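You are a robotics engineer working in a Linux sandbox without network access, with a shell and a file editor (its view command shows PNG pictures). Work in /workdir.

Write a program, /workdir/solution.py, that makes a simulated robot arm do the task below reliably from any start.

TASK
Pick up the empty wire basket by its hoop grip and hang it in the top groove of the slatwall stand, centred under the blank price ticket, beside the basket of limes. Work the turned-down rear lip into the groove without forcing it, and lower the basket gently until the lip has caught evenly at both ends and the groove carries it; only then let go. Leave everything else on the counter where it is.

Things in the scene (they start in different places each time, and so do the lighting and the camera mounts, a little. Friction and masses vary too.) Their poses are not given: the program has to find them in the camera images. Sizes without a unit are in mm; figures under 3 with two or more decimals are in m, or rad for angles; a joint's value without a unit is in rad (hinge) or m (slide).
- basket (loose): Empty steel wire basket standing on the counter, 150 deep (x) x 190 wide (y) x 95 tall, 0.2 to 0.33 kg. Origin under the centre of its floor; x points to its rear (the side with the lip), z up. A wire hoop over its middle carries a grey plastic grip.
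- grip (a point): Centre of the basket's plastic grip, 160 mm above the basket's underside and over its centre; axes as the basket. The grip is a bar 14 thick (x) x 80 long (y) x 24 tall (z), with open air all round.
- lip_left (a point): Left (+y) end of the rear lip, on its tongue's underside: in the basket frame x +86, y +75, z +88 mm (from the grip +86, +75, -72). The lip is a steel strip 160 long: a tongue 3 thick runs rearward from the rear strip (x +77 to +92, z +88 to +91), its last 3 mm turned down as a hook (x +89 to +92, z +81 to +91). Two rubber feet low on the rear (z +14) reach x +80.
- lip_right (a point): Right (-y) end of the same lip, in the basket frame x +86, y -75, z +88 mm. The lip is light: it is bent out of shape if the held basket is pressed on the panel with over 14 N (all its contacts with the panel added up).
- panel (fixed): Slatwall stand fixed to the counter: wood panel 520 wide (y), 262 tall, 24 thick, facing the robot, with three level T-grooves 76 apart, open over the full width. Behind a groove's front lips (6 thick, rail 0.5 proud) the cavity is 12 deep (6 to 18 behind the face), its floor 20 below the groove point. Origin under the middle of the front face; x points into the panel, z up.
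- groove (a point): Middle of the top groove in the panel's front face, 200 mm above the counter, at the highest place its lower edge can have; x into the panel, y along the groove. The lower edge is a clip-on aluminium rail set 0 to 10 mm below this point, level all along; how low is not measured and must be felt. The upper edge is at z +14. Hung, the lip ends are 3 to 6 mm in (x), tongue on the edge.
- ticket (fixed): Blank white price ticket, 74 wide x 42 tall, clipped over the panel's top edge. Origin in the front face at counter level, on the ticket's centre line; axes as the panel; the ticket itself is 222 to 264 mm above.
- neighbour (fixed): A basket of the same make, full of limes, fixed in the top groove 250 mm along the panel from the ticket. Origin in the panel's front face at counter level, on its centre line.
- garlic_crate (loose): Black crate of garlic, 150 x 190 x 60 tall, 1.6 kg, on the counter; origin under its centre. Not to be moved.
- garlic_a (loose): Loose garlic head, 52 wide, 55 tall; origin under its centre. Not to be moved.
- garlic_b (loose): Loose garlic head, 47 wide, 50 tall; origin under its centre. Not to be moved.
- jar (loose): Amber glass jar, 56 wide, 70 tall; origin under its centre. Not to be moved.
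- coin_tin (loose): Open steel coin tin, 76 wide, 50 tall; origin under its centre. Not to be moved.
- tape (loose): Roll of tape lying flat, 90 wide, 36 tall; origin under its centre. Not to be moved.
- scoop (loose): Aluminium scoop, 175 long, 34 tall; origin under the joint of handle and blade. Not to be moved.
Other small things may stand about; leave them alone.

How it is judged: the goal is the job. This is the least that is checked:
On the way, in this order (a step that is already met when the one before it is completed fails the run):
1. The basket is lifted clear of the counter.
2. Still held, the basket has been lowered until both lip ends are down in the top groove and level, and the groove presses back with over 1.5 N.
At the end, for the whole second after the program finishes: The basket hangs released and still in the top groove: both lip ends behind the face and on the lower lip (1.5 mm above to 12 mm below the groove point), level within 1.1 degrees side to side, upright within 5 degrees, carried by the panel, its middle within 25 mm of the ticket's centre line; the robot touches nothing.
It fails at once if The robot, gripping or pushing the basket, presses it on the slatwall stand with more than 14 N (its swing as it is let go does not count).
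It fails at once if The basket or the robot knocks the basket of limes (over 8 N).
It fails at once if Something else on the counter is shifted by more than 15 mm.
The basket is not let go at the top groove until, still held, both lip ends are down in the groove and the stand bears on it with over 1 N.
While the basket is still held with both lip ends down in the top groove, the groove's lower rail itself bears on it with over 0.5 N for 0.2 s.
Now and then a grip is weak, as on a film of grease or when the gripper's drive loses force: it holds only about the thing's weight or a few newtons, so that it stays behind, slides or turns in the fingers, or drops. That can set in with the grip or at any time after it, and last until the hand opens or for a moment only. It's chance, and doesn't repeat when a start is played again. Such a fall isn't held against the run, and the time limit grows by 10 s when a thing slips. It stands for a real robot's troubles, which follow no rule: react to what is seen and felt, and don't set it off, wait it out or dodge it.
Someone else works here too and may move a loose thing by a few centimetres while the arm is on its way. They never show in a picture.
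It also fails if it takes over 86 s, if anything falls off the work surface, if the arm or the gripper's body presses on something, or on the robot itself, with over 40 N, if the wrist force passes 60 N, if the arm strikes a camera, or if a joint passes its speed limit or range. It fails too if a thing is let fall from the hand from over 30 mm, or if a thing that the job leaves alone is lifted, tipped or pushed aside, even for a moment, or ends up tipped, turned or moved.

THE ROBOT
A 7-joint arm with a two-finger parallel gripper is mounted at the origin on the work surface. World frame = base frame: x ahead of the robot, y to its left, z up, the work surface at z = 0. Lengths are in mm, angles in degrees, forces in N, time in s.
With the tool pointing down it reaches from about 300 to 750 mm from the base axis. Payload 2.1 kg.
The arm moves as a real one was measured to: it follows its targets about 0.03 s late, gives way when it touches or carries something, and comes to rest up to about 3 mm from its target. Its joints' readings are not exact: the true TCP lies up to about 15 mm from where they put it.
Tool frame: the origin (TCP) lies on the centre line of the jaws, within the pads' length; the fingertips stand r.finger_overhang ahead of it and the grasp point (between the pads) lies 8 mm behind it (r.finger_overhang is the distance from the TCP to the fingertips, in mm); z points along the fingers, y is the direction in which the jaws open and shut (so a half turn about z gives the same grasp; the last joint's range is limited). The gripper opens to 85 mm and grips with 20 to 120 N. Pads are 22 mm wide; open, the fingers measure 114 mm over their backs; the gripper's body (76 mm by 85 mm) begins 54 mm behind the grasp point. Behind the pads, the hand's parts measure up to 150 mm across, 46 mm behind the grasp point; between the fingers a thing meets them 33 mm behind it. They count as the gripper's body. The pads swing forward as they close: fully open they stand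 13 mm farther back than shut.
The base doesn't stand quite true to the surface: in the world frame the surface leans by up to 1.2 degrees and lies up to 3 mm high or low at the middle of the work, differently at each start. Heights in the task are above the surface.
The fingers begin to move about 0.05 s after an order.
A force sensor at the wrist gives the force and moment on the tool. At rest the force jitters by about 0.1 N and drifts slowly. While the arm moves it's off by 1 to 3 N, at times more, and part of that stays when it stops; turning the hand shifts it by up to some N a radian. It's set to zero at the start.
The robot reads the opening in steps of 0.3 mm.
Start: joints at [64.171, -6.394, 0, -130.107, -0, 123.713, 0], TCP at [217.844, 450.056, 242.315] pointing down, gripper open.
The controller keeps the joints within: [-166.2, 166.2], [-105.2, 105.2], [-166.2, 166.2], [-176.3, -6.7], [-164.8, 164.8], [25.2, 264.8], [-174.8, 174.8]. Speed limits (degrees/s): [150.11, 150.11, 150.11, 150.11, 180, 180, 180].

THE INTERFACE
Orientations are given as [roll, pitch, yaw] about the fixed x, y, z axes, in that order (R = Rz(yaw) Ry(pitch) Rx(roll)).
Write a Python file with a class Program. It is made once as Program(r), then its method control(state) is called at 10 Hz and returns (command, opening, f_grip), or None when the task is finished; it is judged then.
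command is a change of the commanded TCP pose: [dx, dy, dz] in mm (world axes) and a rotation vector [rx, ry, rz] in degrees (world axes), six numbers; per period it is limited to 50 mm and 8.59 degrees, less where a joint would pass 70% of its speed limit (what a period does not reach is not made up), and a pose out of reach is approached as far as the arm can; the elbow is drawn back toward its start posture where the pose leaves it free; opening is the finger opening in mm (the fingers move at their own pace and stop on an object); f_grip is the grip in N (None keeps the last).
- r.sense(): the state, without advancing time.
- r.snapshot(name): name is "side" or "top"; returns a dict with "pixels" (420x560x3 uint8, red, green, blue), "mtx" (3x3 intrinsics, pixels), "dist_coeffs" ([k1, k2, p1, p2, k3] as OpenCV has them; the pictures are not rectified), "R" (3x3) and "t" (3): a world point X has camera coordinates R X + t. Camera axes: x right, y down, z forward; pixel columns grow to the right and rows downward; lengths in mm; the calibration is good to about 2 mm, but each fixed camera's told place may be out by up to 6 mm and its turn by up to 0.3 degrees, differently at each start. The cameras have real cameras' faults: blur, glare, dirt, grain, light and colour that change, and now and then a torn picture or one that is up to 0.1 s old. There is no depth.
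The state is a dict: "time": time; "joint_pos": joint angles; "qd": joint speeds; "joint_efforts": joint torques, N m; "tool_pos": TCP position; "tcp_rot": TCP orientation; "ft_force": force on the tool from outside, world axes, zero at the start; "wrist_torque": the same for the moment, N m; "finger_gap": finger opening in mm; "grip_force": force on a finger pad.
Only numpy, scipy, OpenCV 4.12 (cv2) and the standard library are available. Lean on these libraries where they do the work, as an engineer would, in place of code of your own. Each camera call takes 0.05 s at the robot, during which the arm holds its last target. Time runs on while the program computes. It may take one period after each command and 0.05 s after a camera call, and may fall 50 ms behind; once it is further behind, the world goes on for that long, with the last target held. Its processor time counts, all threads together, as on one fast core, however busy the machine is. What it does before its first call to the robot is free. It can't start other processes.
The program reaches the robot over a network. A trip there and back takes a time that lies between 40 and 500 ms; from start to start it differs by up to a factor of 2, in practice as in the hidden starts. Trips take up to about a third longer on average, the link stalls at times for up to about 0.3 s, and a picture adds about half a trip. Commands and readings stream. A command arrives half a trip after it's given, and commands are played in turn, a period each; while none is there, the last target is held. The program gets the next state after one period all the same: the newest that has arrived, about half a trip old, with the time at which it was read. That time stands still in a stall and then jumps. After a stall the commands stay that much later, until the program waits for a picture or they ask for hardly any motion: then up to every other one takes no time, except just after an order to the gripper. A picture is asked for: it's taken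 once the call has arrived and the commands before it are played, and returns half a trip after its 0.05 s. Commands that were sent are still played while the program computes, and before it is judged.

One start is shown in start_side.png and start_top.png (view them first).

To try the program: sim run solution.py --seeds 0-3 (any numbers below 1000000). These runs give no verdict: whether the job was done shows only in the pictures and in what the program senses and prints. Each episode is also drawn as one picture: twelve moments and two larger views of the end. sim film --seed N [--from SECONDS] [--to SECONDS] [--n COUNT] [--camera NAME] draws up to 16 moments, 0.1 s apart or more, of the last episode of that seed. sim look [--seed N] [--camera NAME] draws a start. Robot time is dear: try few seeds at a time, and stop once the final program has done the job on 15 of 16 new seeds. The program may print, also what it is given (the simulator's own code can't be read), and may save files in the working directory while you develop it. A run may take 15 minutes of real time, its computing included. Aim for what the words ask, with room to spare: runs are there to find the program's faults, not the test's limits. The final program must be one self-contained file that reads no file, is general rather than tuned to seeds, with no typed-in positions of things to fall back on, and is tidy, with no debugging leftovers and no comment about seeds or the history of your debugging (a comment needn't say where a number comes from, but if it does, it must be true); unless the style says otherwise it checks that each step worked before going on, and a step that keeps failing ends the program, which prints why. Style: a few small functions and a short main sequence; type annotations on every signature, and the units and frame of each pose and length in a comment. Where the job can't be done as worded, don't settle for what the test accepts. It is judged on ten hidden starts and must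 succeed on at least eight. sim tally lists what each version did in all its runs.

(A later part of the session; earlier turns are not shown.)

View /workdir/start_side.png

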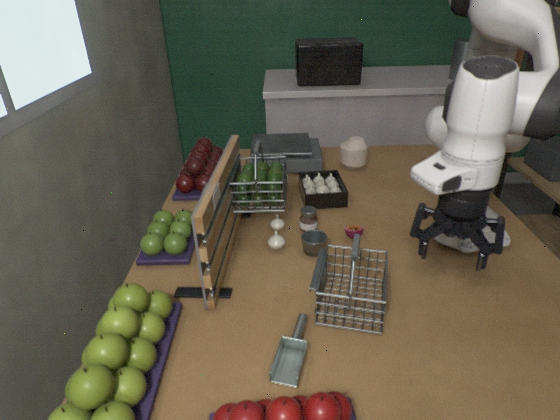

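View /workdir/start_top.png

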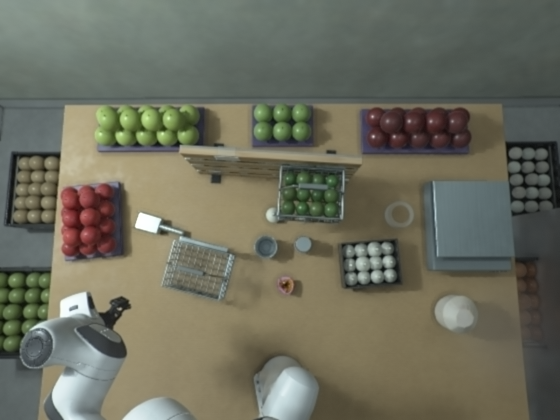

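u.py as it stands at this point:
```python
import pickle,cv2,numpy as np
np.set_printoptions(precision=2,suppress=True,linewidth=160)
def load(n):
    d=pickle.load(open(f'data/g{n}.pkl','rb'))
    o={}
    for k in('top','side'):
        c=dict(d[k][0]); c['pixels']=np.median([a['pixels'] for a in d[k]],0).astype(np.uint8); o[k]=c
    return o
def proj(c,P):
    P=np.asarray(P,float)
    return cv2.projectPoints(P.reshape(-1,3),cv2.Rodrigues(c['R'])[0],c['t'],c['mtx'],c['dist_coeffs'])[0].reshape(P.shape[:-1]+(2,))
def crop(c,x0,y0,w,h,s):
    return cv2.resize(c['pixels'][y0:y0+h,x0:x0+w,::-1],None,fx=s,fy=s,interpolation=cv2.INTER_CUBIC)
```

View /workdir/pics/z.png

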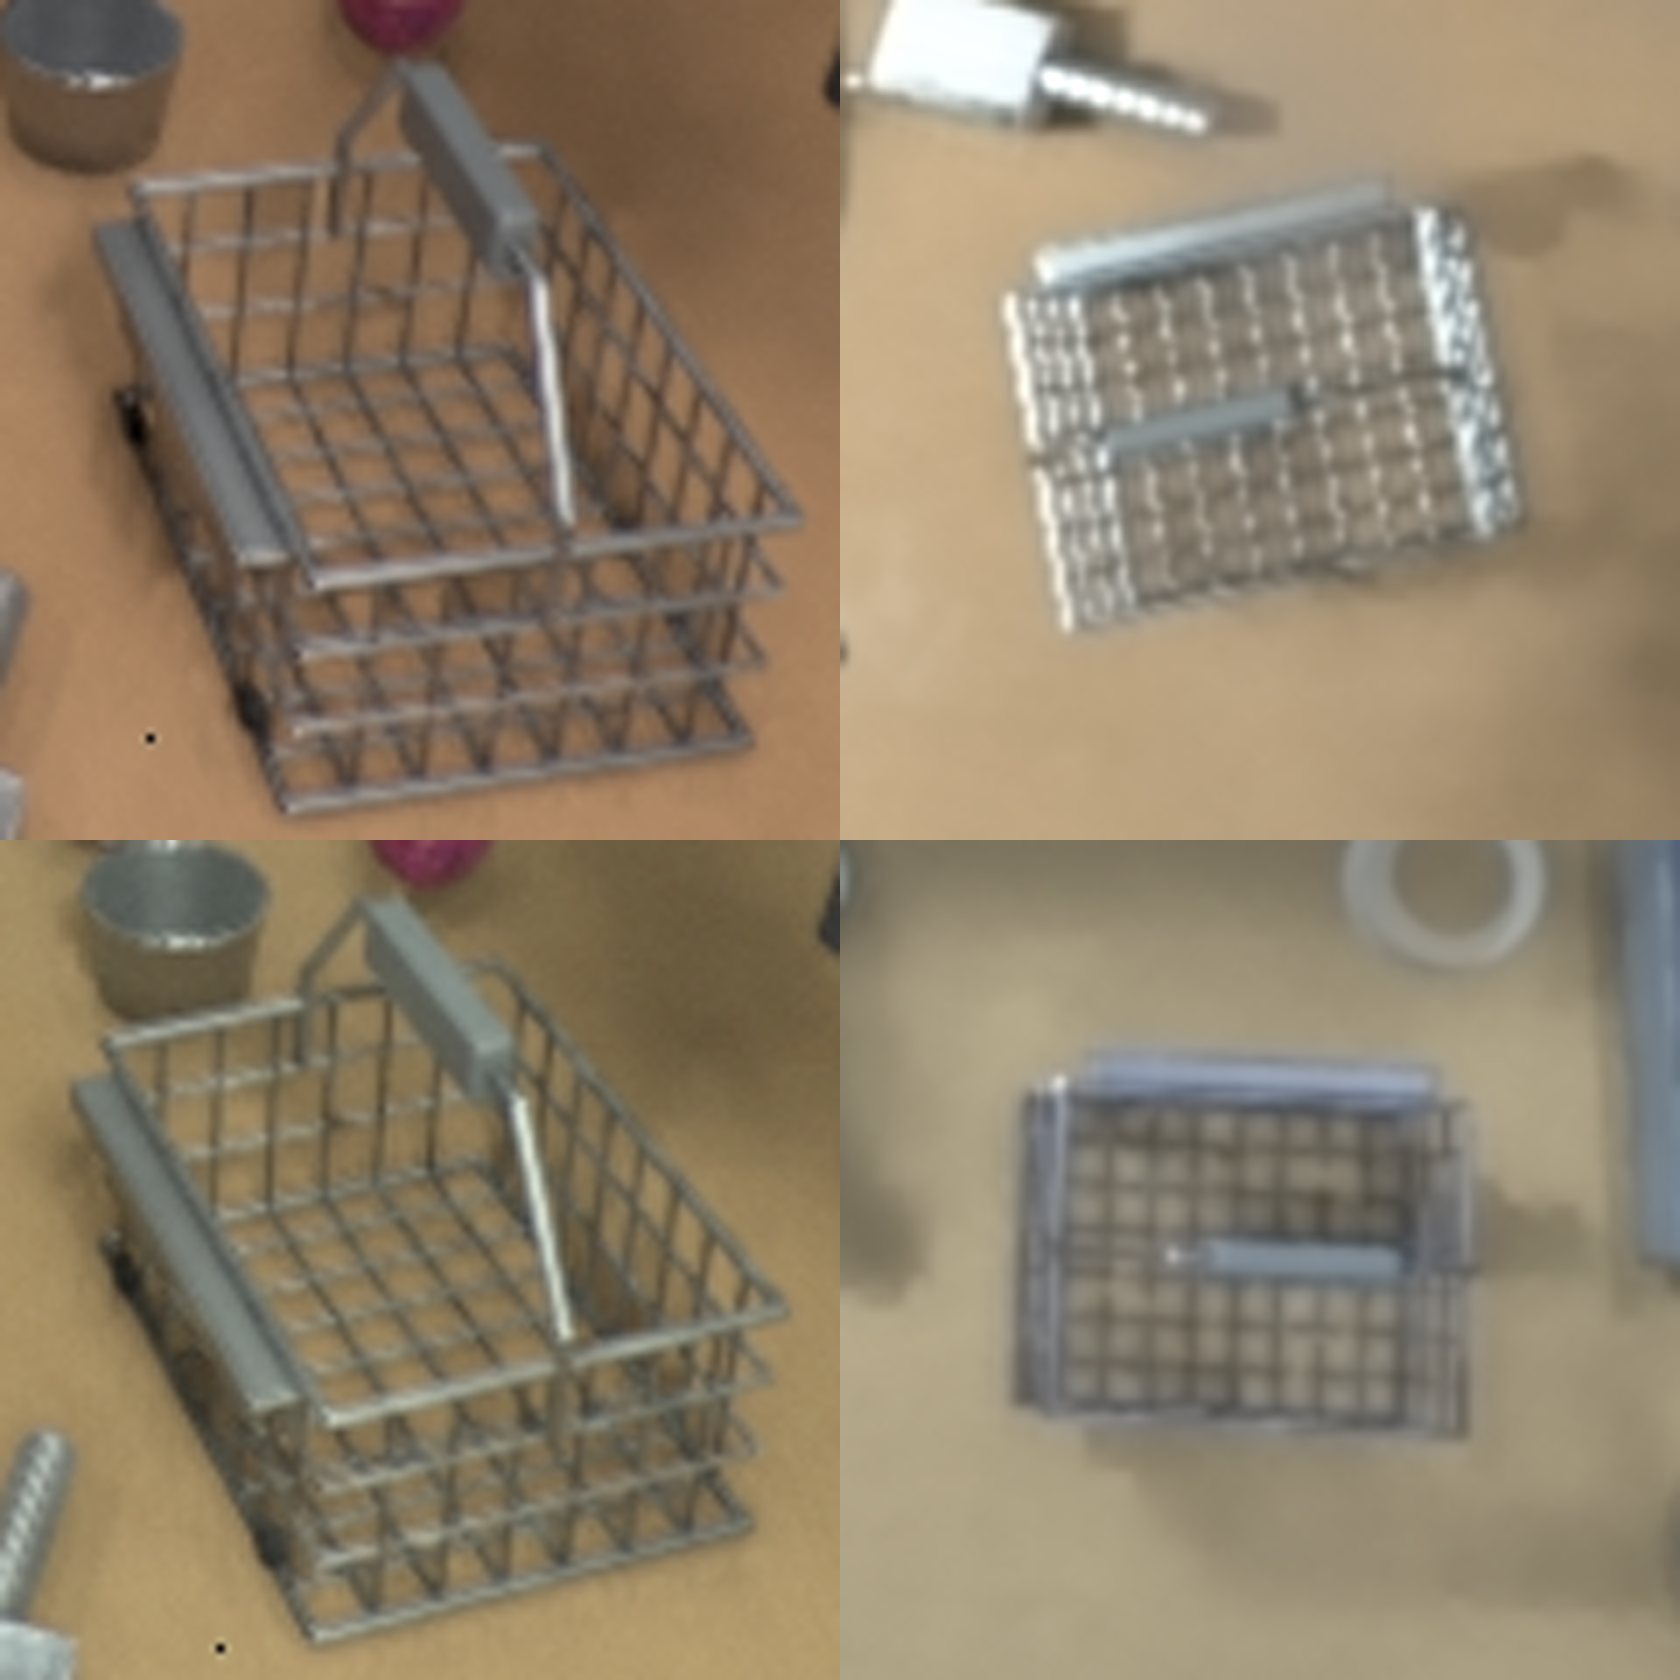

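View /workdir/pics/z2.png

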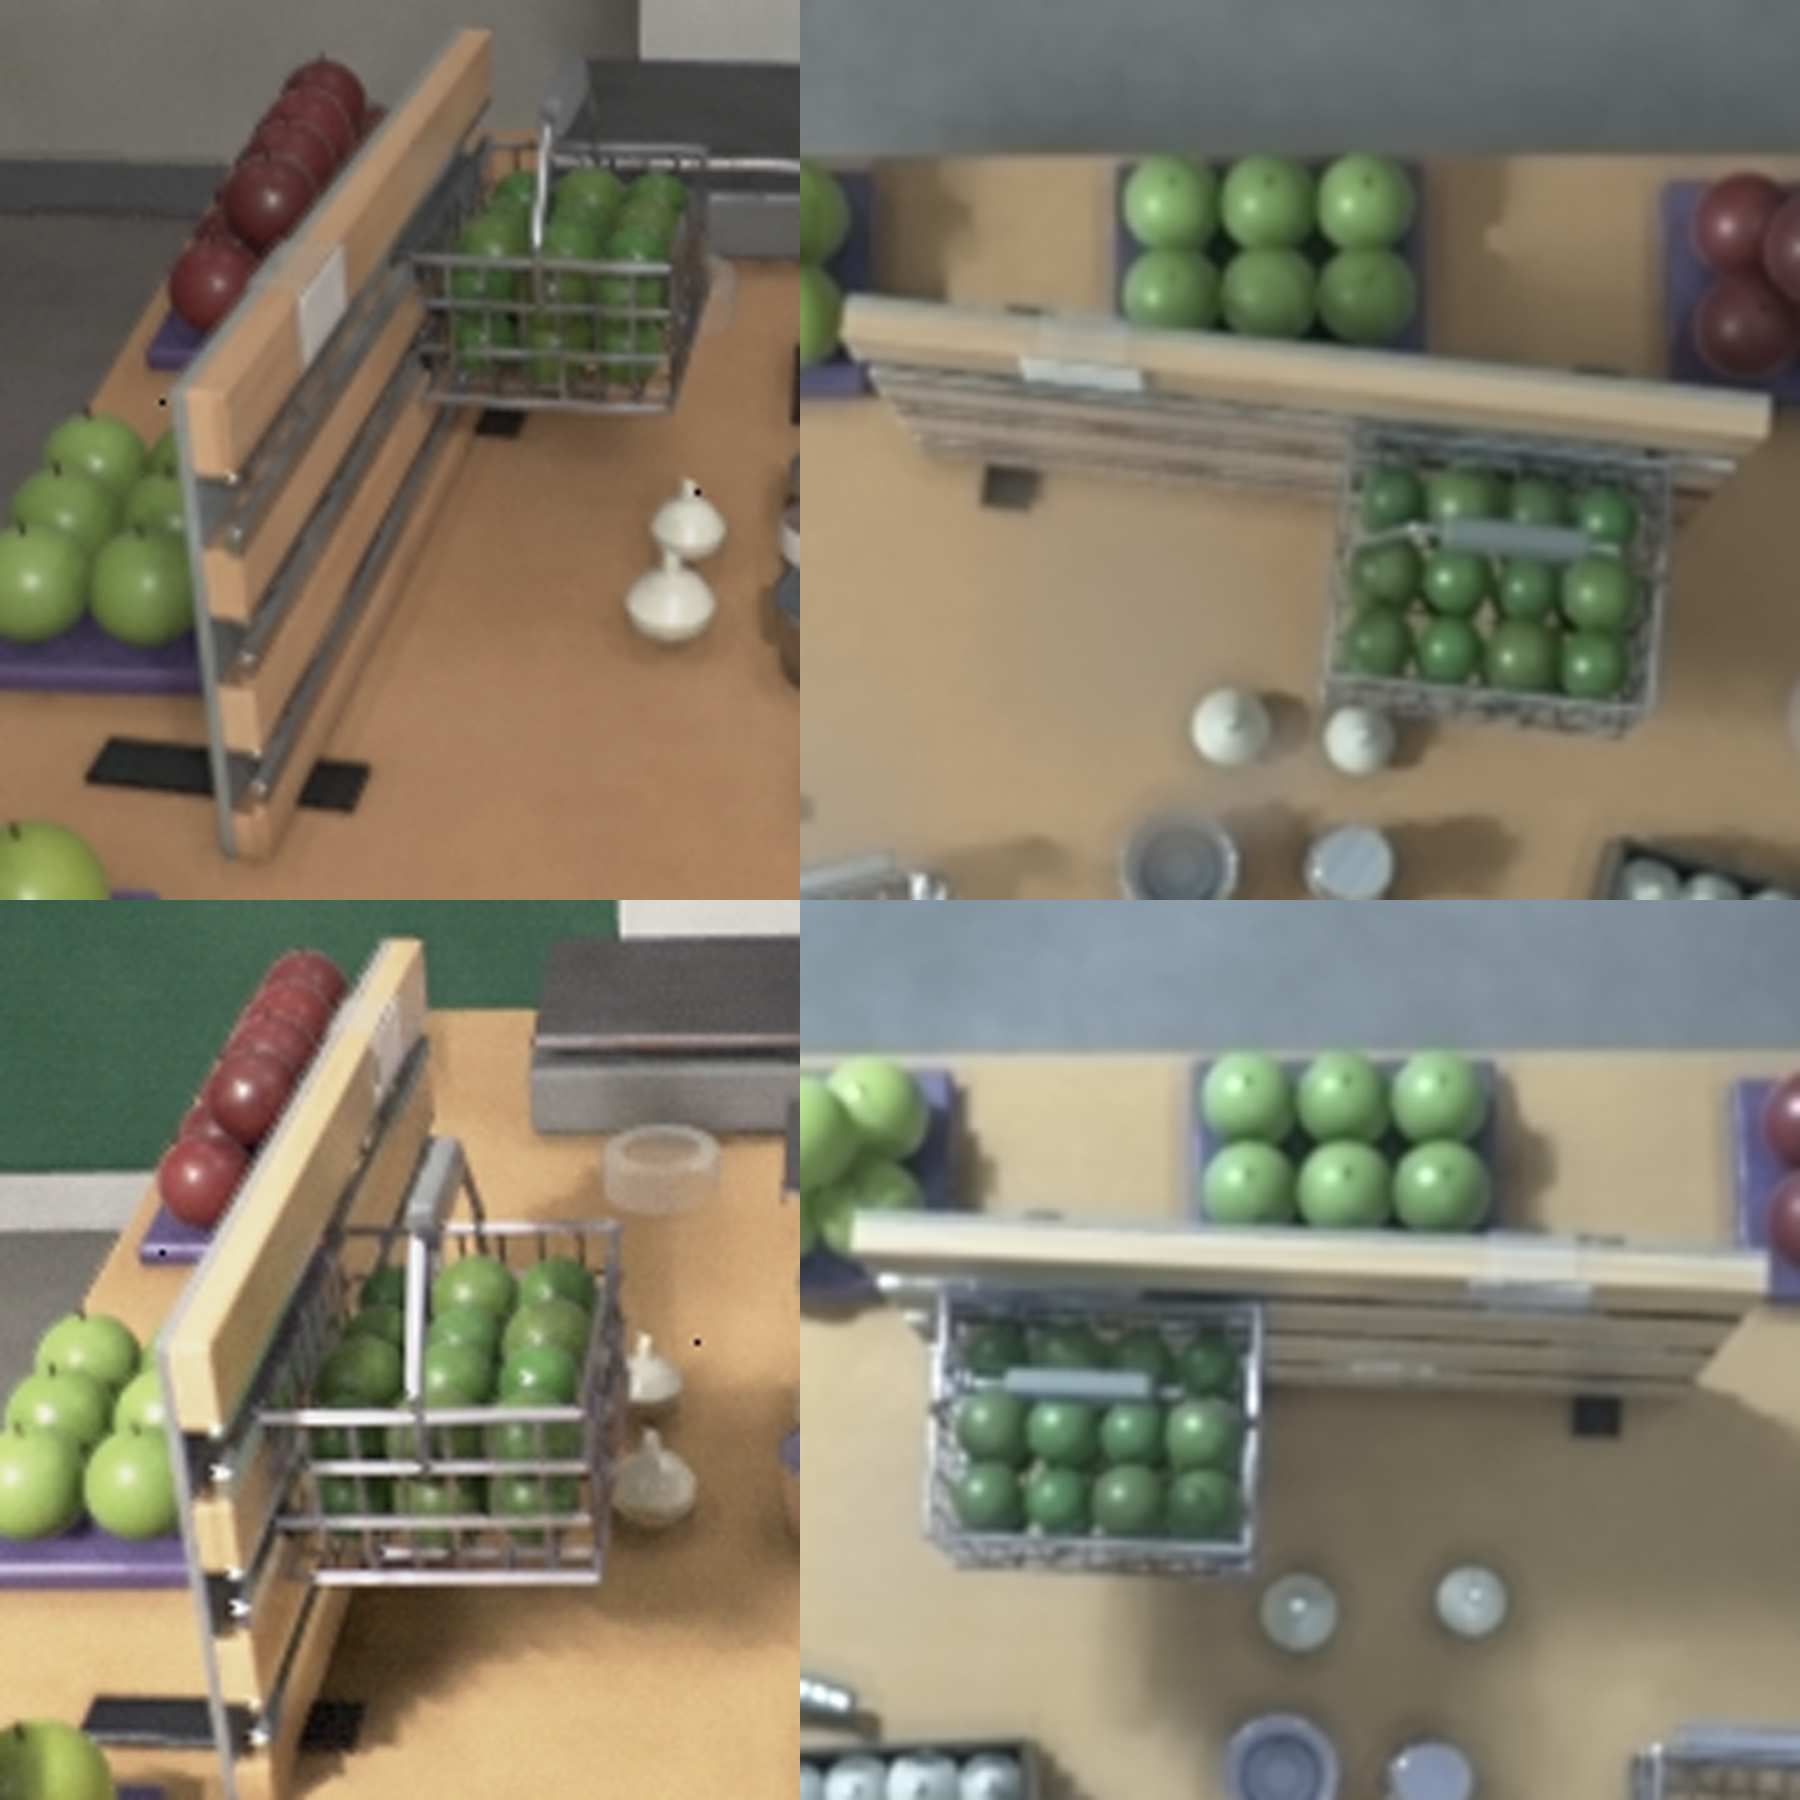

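```bash
cd /workdir; cat > tri.py <<'E'
from u import *
from scipy.optimize import least_squares
from scipy.spatial.transform import Rotation as Ro
a=load(0);c=a['side']
px=lambda x,y:(305+(x+.5)/7-.5,245+(y+.5)/7-.5)
obs=np.array([px(138,190),px(545,147),px(800,518),px(315,585),px(287,808),px(750,741),px(512,352)])
P=np.array([[75,-95,93],[-75,-95,93],[-75,95,93],[75,95,93],[75,95,2],[-75,95,2],[-75,-95,2]],float)
f=lambda p,P:proj(c,Ro.from_rotvec(p[3:]).apply(P)+p[:3])
r=least_squares(lambda p:(f(p,P)-obs).ravel(),[380,280,0,0,0,.2]);print(r.x[:3],np.degrees(r.x[3:]),r.fun)
def rect(c,p,o,u,v,nu,nv,s=4):
    U,V=np.meshgrid(np.arange(nu*s)/s,np.arange(nv*s)/s)
    Q=np.array(o)+U[...,None]*np.array(u)+V[...,None]*np.array(v)
    m=proj(c,Ro.from_rotvec(p[3:]).apply(Q.reshape(-1,3))+p[:3]).reshape(U.shape+(2,)).astype(np.float32)
    im=cv2.remap(c['pixels'][...,::-1],m,None,cv2.INTER_CUBIC)
    for i in range(0,nu,10):
        for j in range(0,nv,10): cv2.circle(im,(i*s,j*s),1,(0,255,255) if i%50 or j%50 else (0,0,255),-1)
    return im
cv2.imwrite('pics/z.png',np.vstack([np.hstack([rect(c,r.x,[100,95,150],[-1,0,0],[0,0,-1],220,170),rect(c,r.x,[100,-95,150],[-1,0,0],[0,0,-1],220,170)]),
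 np.hstack([rect(c,r.x,[0,-110,200],[0,1,0],[0,0,-1],220,170),rect(c,r.x,[-75,-110,150],[0,1,0],[0,0,-1],220,170)])]))
E
python3 tri.py
```

View /workdir/pics/z.png

```text
[336.83 290.79  -5.98] [ 1.05  0.38 12.35] [-0.37  0.06 -0.03  0.13 -0.08  0.28  0.07 -0.32  0.22 -0.   -0.03  0.1   0.22 -0.26]
```

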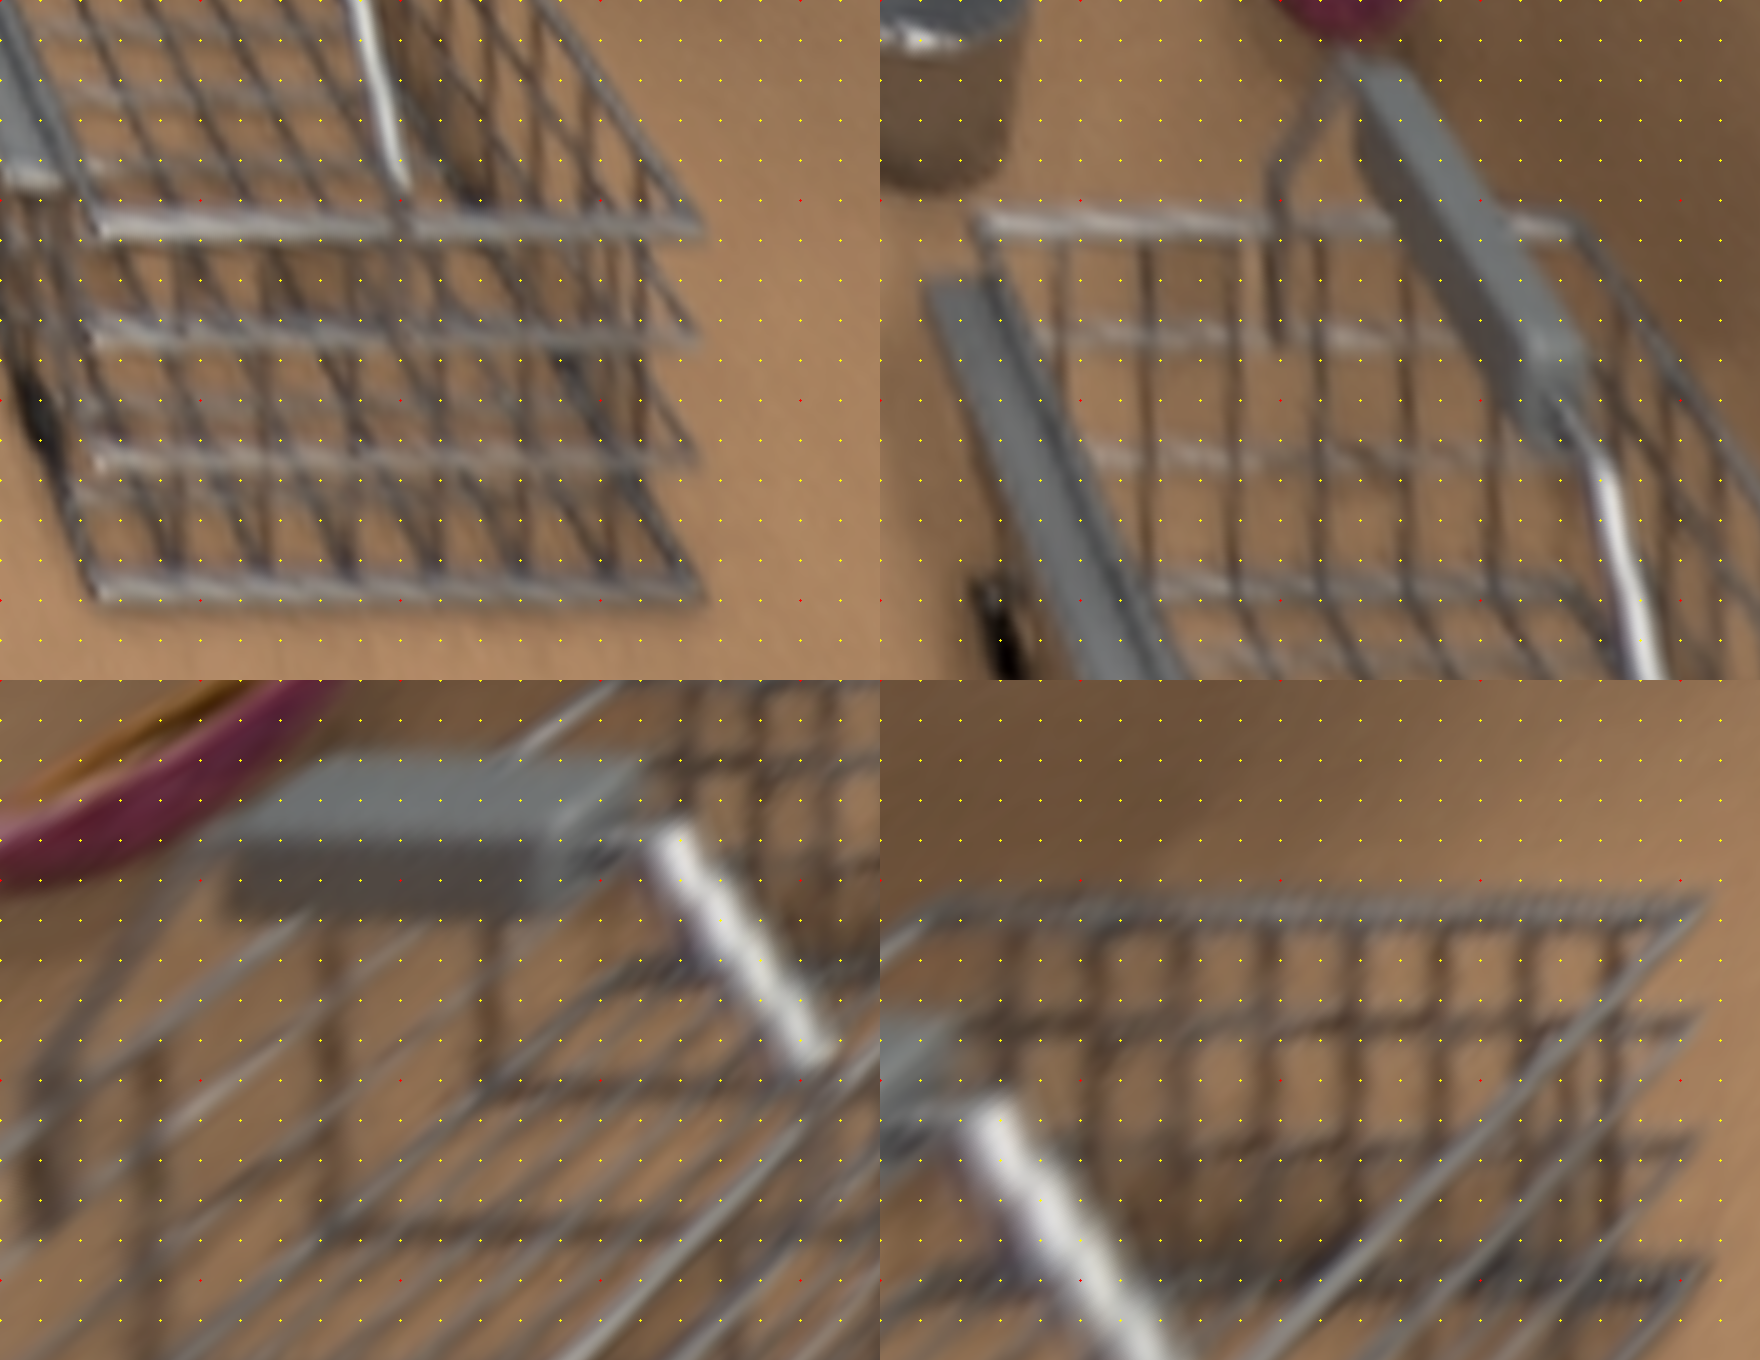

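```bash
cd /workdir; cat > vis.py <<'E'
from __future__ import annotations
from typing import NamedTuple, Sequence
import cv2
import numpy as np
from scipy.spatial.transform import Rotation
Array = np.ndarray
cv2.setNumThreads(1)

def pose(x=0,y=0,z=0,rx=0,ry=0,rz=0):
    return poses(np.array([[x,y,z,rx,ry,rz]],float))[0]
def poses(v):
    out=np.tile(np.eye(4),(len(v),1,1))
    out[:,:3,:3]=Rotation.from_rotvec(v[:,3:],degrees=True).as_matrix(); out[:,:3,3]=v[:,:3]
    return out
def coords(T):
    return np.r_[T[:3,3],Rotation.from_matrix(T[:3,:3]).as_rotvec(degrees=True)]
def grid(*axes):
    return poses(np.stack(np.meshgrid(*axes),-1).reshape(-1,6).astype(float))

class Model(NamedTuple):
    wires: list
    edges: list

def ring(z):
    c=[(75,95,z),(-75,95,z),(-75,-95,z),(75,-95,z)]
    return [(c[i-1],c[i]) for i in range(4)]
def basket_model():
    wires=[w for z in (2,35,66,94) for w in ring(z)]
    for x in np.linspace(-75,75,8)[1:-1]:
        wires+=[((x,-95,2),(x,95,2))]+[((x,y,2),(x,y,94)) for y in (-95,95)]
    for y in np.linspace(-95,95,10)[1:-1]:
        wires+=[((-75,y,2),(75,y,2)),((-75,y,2),(-75,y,94))]
    wires+=[((0,s*97,105),(0,s*52,160)) for s in (-1,1)]
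    edges=[((92,-80,91),(92,80,91))]+[((x,-40,172),(x,40,172)) for x in (-7,7)]+[((77,y,91),(92,y,91)) for y in (-80,80)]
    return Model(wires+ring(94),edges*2)
BASKET=basket_model()
OUTLINE=Model([((84,-80,91),(84,0,91)),((84,80,91),(84,0,91))]+[((0,-40,170),(0,40,170))]*3+ring(60)[1:],[])
def panel_model():
    e=[((x,y,262),(x,y+130,262)) for x in (0,24) for y in (-260,-130,0,130)]
    e+=[((0,y,262),(24,y,262)) for y in (-260,260)]*4
    e+=[((0,y,z),(0,y,z+131)) for y in (-260,260) for z in (0,131)]
    return e
PANEL_TOP=Model([],panel_model())
PANEL_SIDE=Model([],panel_model()+[((24,260,z),(24,260,z+131)) for z in (0,131)]+[((0,y,z),(0,y+130,z)) for z in (214,138,62) for y in (-260,-130,0,130)]+[((6,260,z),(18,260,z)) for z in (180,104,28)]*3+[((0,260,0),(24,260,0))])

class View:
    def __init__(self,shots):
        s=shots[0]
        px=np.median([a['pixels'] for a in shots],0).astype(np.float32)
        K=np.diag([2.,2.,1.])@s['mtx']
        m=cv2.initUndistortRectifyMap(s['mtx'],s['dist_coeffs'],None,K,(1120,840),cv2.CV_32FC1)
        lg=np.log(px+20)
        f=np.dstack([lg.mean(2),1.5*(lg[...,2]-lg[...,0]),lg[...,1]-lg[...,0]])
        self.image=cv2.remap(f,*m,cv2.INTER_CUBIC,borderMode=cv2.BORDER_REPLICATE)
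        self.matrix=K@np.c_[s['R'],s['t']]
        self.rgb=cv2.remap(px,*m,cv2.INTER_CUBIC)
        self.bl={}
    def project(self,P):
        h=P@self.matrix[:,:3].T+self.matrix[:,3]
        return h[...,:2]/h[...,2:]
    def sample(self,uv,blur):
        if blur not in self.bl: self.bl[blur]=cv2.GaussianBlur(self.image,(0,0),blur)
        m=uv.reshape(len(uv),-1,2).astype(np.float32,copy=False)
        return cv2.remap(self.bl[blur],m,None,cv2.INTER_LINEAR,borderMode=cv2.BORDER_REPLICATE).reshape(*uv.shape[:-1],3)
    def match(self,model,T,blur=1.0):
        if len(T)>500: return np.concatenate([self.match(model,T[i:i+500],blur) for i in range(0,len(T),500)])
        L=np.array(model.wires+model.edges,float)
        h=(self.matrix@T)@np.c_[L.reshape(-1,3),np.ones(2*len(L))].T
        z=((h[:,0]+1j*h[:,1])/h[:,2]).astype(np.complex64)
        a,d=z[:,::2],z[:,1::2]-z[:,::2]
        ln=np.abs(d)+1e-3
        n=(1j*d/ln*(1.0+1.7*blur))[:,None]
        p=a[:,None]+d[:,None]*np.linspace(.06,.94,10,dtype=np.float32)[:,None]
        l,c,r=(self.sample(q[...,None].view(np.float32),blur) for q in (p-n,p,p+n))
        k=len(model.wires)
        resp=c-np.clip(c,np.minimum(l,r),np.maximum(l,r))
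        resp[:,:,k:]=(l-r)[:,:,k:]/3
        resp=(resp/(0.1+np.abs(resp))).mean(1)
        return (np.sqrt((resp**2).sum(-1))*ln).sum(1)/ln.sum(1)

def refine(score,T,spread,rounds=8,n=100):
    rng=np.random.default_rng(0)
    free=np.array(spread)>0
    mean=np.zeros(6); cov=np.diag(np.square(spread,dtype=float))
    for _ in range(rounds):
        v=rng.multivariate_normal(mean,cov,n); v[0]=mean
        s=score(T@poses(v))
        el=v[np.argsort(-s)[:n//8]]
        cov=0.25*cov+0.75*np.cov(el.T); mean=el.mean(0)
    T=T@pose(*mean)
    return T,float(score(T[None])[0])

def find_basket(top):
    G=grid(np.arange(220,600,9),np.arange(-450,451,9),0,0,0,np.arange(-45,46,10))
    s=top.match(OUTLINE,G,4.0)
    res=[]
    for _ in range(4):
        i=s.argmax(); T=G[i]; s0=s[i]
        s[np.linalg.norm(G[:,:2,3]-T[:2,3],axis=1)<30]=0
        T,s1=refine(lambda X:top.match(OUTLINE,X,3.0),T,[4,6,0,0,0,4],4,64)
        H=T@grid(np.arange(-6,7,3),np.arange(-15,16,3),0,0,0,np.arange(-3,4,1.5))
        T=H[top.match(BASKET,H).argmax()]
        res.append(refine(lambda X:top.match(BASKET,X),T,[1.5,1.5,0,0,0,1],4,48)+(s0,s1))
    return sorted(res,key=lambda r:-r[1])
def find_panel(top):
    bar=Model([((12,y,262),(12,y+130,262)) for y in (-260,-130,0,130)],[])
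    G=grid(np.arange(520,800,5),np.arange(-120,121,10),0,0,0,np.arange(-20,21,1.5))
    s=top.match(PANEL_TOP,G,2.5)+top.match(bar,G,5.0)
    T=G[s.argmax()]
    return refine(lambda X:top.match(PANEL_TOP,X),T,[3,8,0,0,0,1],8,64)
E
cat > t1.py <<'E'
from vis import *
import pickle,time,sys
np.set_printoptions(precision=2,suppress=True,linewidth=160)
def draw(v,model,T,c,size=300,s=1.5):
    L=np.array(model.wires+model.edges,float)@T[:3,:3].T+T[:3,3]
    uv=v.project(L); c0=(uv.reshape(-1,2).max(0)+uv.reshape(-1,2).min(0))/2-size/2
    s=440/size
    im=cv2.warpAffine(v.rgb[...,::-1].clip(0,255).astype(np.uint8),np.array([[s,0,-s*c0[0]],[0,s,-s*c0[1]]]),(440,440))
    for a,b in ((uv-c0)*s*16).astype(int): cv2.line(im,tuple(a),tuple(b),c,1,cv2.LINE_AA,4)
    return im
if __name__=='__main__':
  ims=[]
  for n in range(8):
    d=pickle.load(open(f'data/g{n}.pkl','rb'))
    t=time.process_time();top,side=View(d['top']),View(d['side']);t0=time.process_time()
    res=find_basket(top);t1=time.process_time()
    P,sp=find_panel(top);t2=time.process_time()
    B=res[0][0]
    print(n,coords(B),[np.round(r[1:],2) for r in res],'t',np.array([t0-t,t1-t0,t2-t1]))
    H=grid(np.arange(-18,19,2),0,np.arange(-18,19,2),0,0,0)@B
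    B2,s2=refine(lambda X:side.match(BASKET,X),H[side.match(BASKET,H).argmax()],[1.5,0,1.5,1,1,1])
    H=grid(np.arange(-18,19,2),0,np.arange(-18,19,2),0,0,0)@P
    P2,s3=refine(lambda X:side.match(PANEL_SIDE,X@pose(z=-200)),H[side.match(PANEL_SIDE,H,2.).argmax()]@pose(z=200),[2,0,2,.7,.7,.5],10);P2=P2@pose(z=-200)
    print('   B side',coords(B2),round(s2,2));print('   P',coords(P),round(sp,2),coords(P2),round(s3,2))
    M=Model(ring(94)+ring(2),BASKET.edges)
    ims.append(np.hstack([draw(top,M,B,(0,0,255),200),draw(side,M,B2,(0,0,255),260),draw(top,PANEL_TOP,P,(0,0,255),400),draw(side,PANEL_SIDE,P2,(0,0,255),380)]))
  cv2.imwrite('pics/z.png',np.vstack(ims[:4]));cv2.imwrite('pics/z2.png',np.vstack(ims[4:]))
E
python3 t1.py
```

View /workdir/pics/z.png

View /workdir/pics/z2.png

```text
0 [ 309.42 -276.79    0.      0.      0.    -16.2 ] [array([0.12, 0.32, 0.32]), array([0.12, 0.33, 0.3 ]), array([0.09, 0.36, 0.32]), array([0.09, 0.33, 0.32])] t [0.26 0.39 0.64]
   B side [ 316.38 -276.49  -16.47    0.82    0.18  -16.49] 0.06
   P [701.62 -19.06   0.     0.     0.    -6.93] 0.49 [695.31 -13.68  -0.36   1.61   0.25  -6.33] 0.52
1 [ 349.16 -294.36   -0.      0.      0.    -12.86] [array([0.19, 0.38, 0.41]), array([0.13, 0.34, 0.31]), array([0.12, 0.38, 0.4 ]), array([0.1 , 0.37, 0.38])] t [0.21 0.38 0.63]
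   B side [ 356.99 -294.32    7.58    0.21    0.62  -11.15] 0.26
   P [686.45  43.86   0.     0.     0.     6.12] 0.58 [697.53  44.4    1.41   0.08  -0.52   6.69] 0.5
2 [368.15 289.91   0.     0.     0.    15.81] [array([0.2 , 0.32, 0.4 ]), array([0.13, 0.37, 0.31]), array([0.11, 0.31, 0.23]), array([0.1 , 0.35, 0.34])] t [0.15 0.33 0.64]
   B side [369.27 289.66  -1.76   1.24   0.37  15.44] 0.29
   P [684.5  -18.78   0.     0.     0.    -6.25] 0.55 [689.46 -14.48  -3.37   1.33  -0.76  -5.21] 0.54
3 [369.49 314.87   0.     0.     0.    15.95] [array([0.25, 0.35, 0.46]), array([0.13, 0.38, 0.38]), array([0.11, 0.33, 0.32]), array([0.09, 0.33, 0.29])] t [0.16 0.34 0.59]
   B side [367.7  314.36   4.45  -1.07   1.06  15.97] 0.23
   P [707.56   3.85   0.     0.     0.    -5.86] 0.55 [707.15   4.49   0.45   0.21   0.76  -5.48] 0.54
4 [ 363.03 -284.31   -0.      0.      0.     -7.53] [array([0.22, 0.36, 0.43]), array([0.11, 0.34, 0.3 ]), array([0.11, 0.41, 0.37]), array([0.09, 0.35, 0.28])] t [0.15 0.34 0.58]
   B side [ 362.2  -284.47   -4.32    0.39   -1.02   -7.39] 0.38
   P [669.47 -25.86  -0.     0.     0.     1.03] 0.53 [675.22 -27.19   4.49  -0.38  -1.4    0.89] 0.64
5 [ 355.59 -280.15    0.      0.      0.     -3.84] [array([0.16, 0.31, 0.35]), array([0.13, 0.37, 0.43]), array([0.1 , 0.33, 0.33]), array([0.08, 0.31, 0.24])] t [0.16 0.38 0.67]
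   B side [ 358.48 -280.08   -8.55    1.47    0.32   -3.93] 0.29
   P [699.73  21.51   0.     0.     0.    -3.72] 0.54 [702.18  25.62  -0.05   1.22  -0.07  -3.02] 0.54
6 [372.61 305.36  -0.     0.     0.   -15.48] [array([0.19, 0.44, 0.39]), array([0.12, 0.34, 0.31]), array([0.11, 0.41, 0.36]), array([0.08, 0.37, 0.35])] t [0.14 0.32 0.57]
   B side [373.58 305.64   5.1    0.16   1.04 -16.01] 0.33
   P [691.66 -13.58   0.     0.     0.    -1.13] 0.51 [692.09 -14.99   1.94  -0.42   0.47  -2.3 ] 0.55
7 [356.37 289.65   0.     0.     0.    17.18] [array([0.24, 0.39, 0.41]), array([0.1 , 0.3 , 0.27]), array([0.09, 0.31, 0.29]), array([0.08, 0.32, 0.32])] t [0.15 0.37 0.66]
   B side [356.82 289.79   0.96   0.97   0.11  16.53] 0.32
   P [690.92  29.01   0.     0.     0.    -3.06] 0.5 [697.97  33.8    3.58   1.35  -0.45  -3.57] 0.54
```

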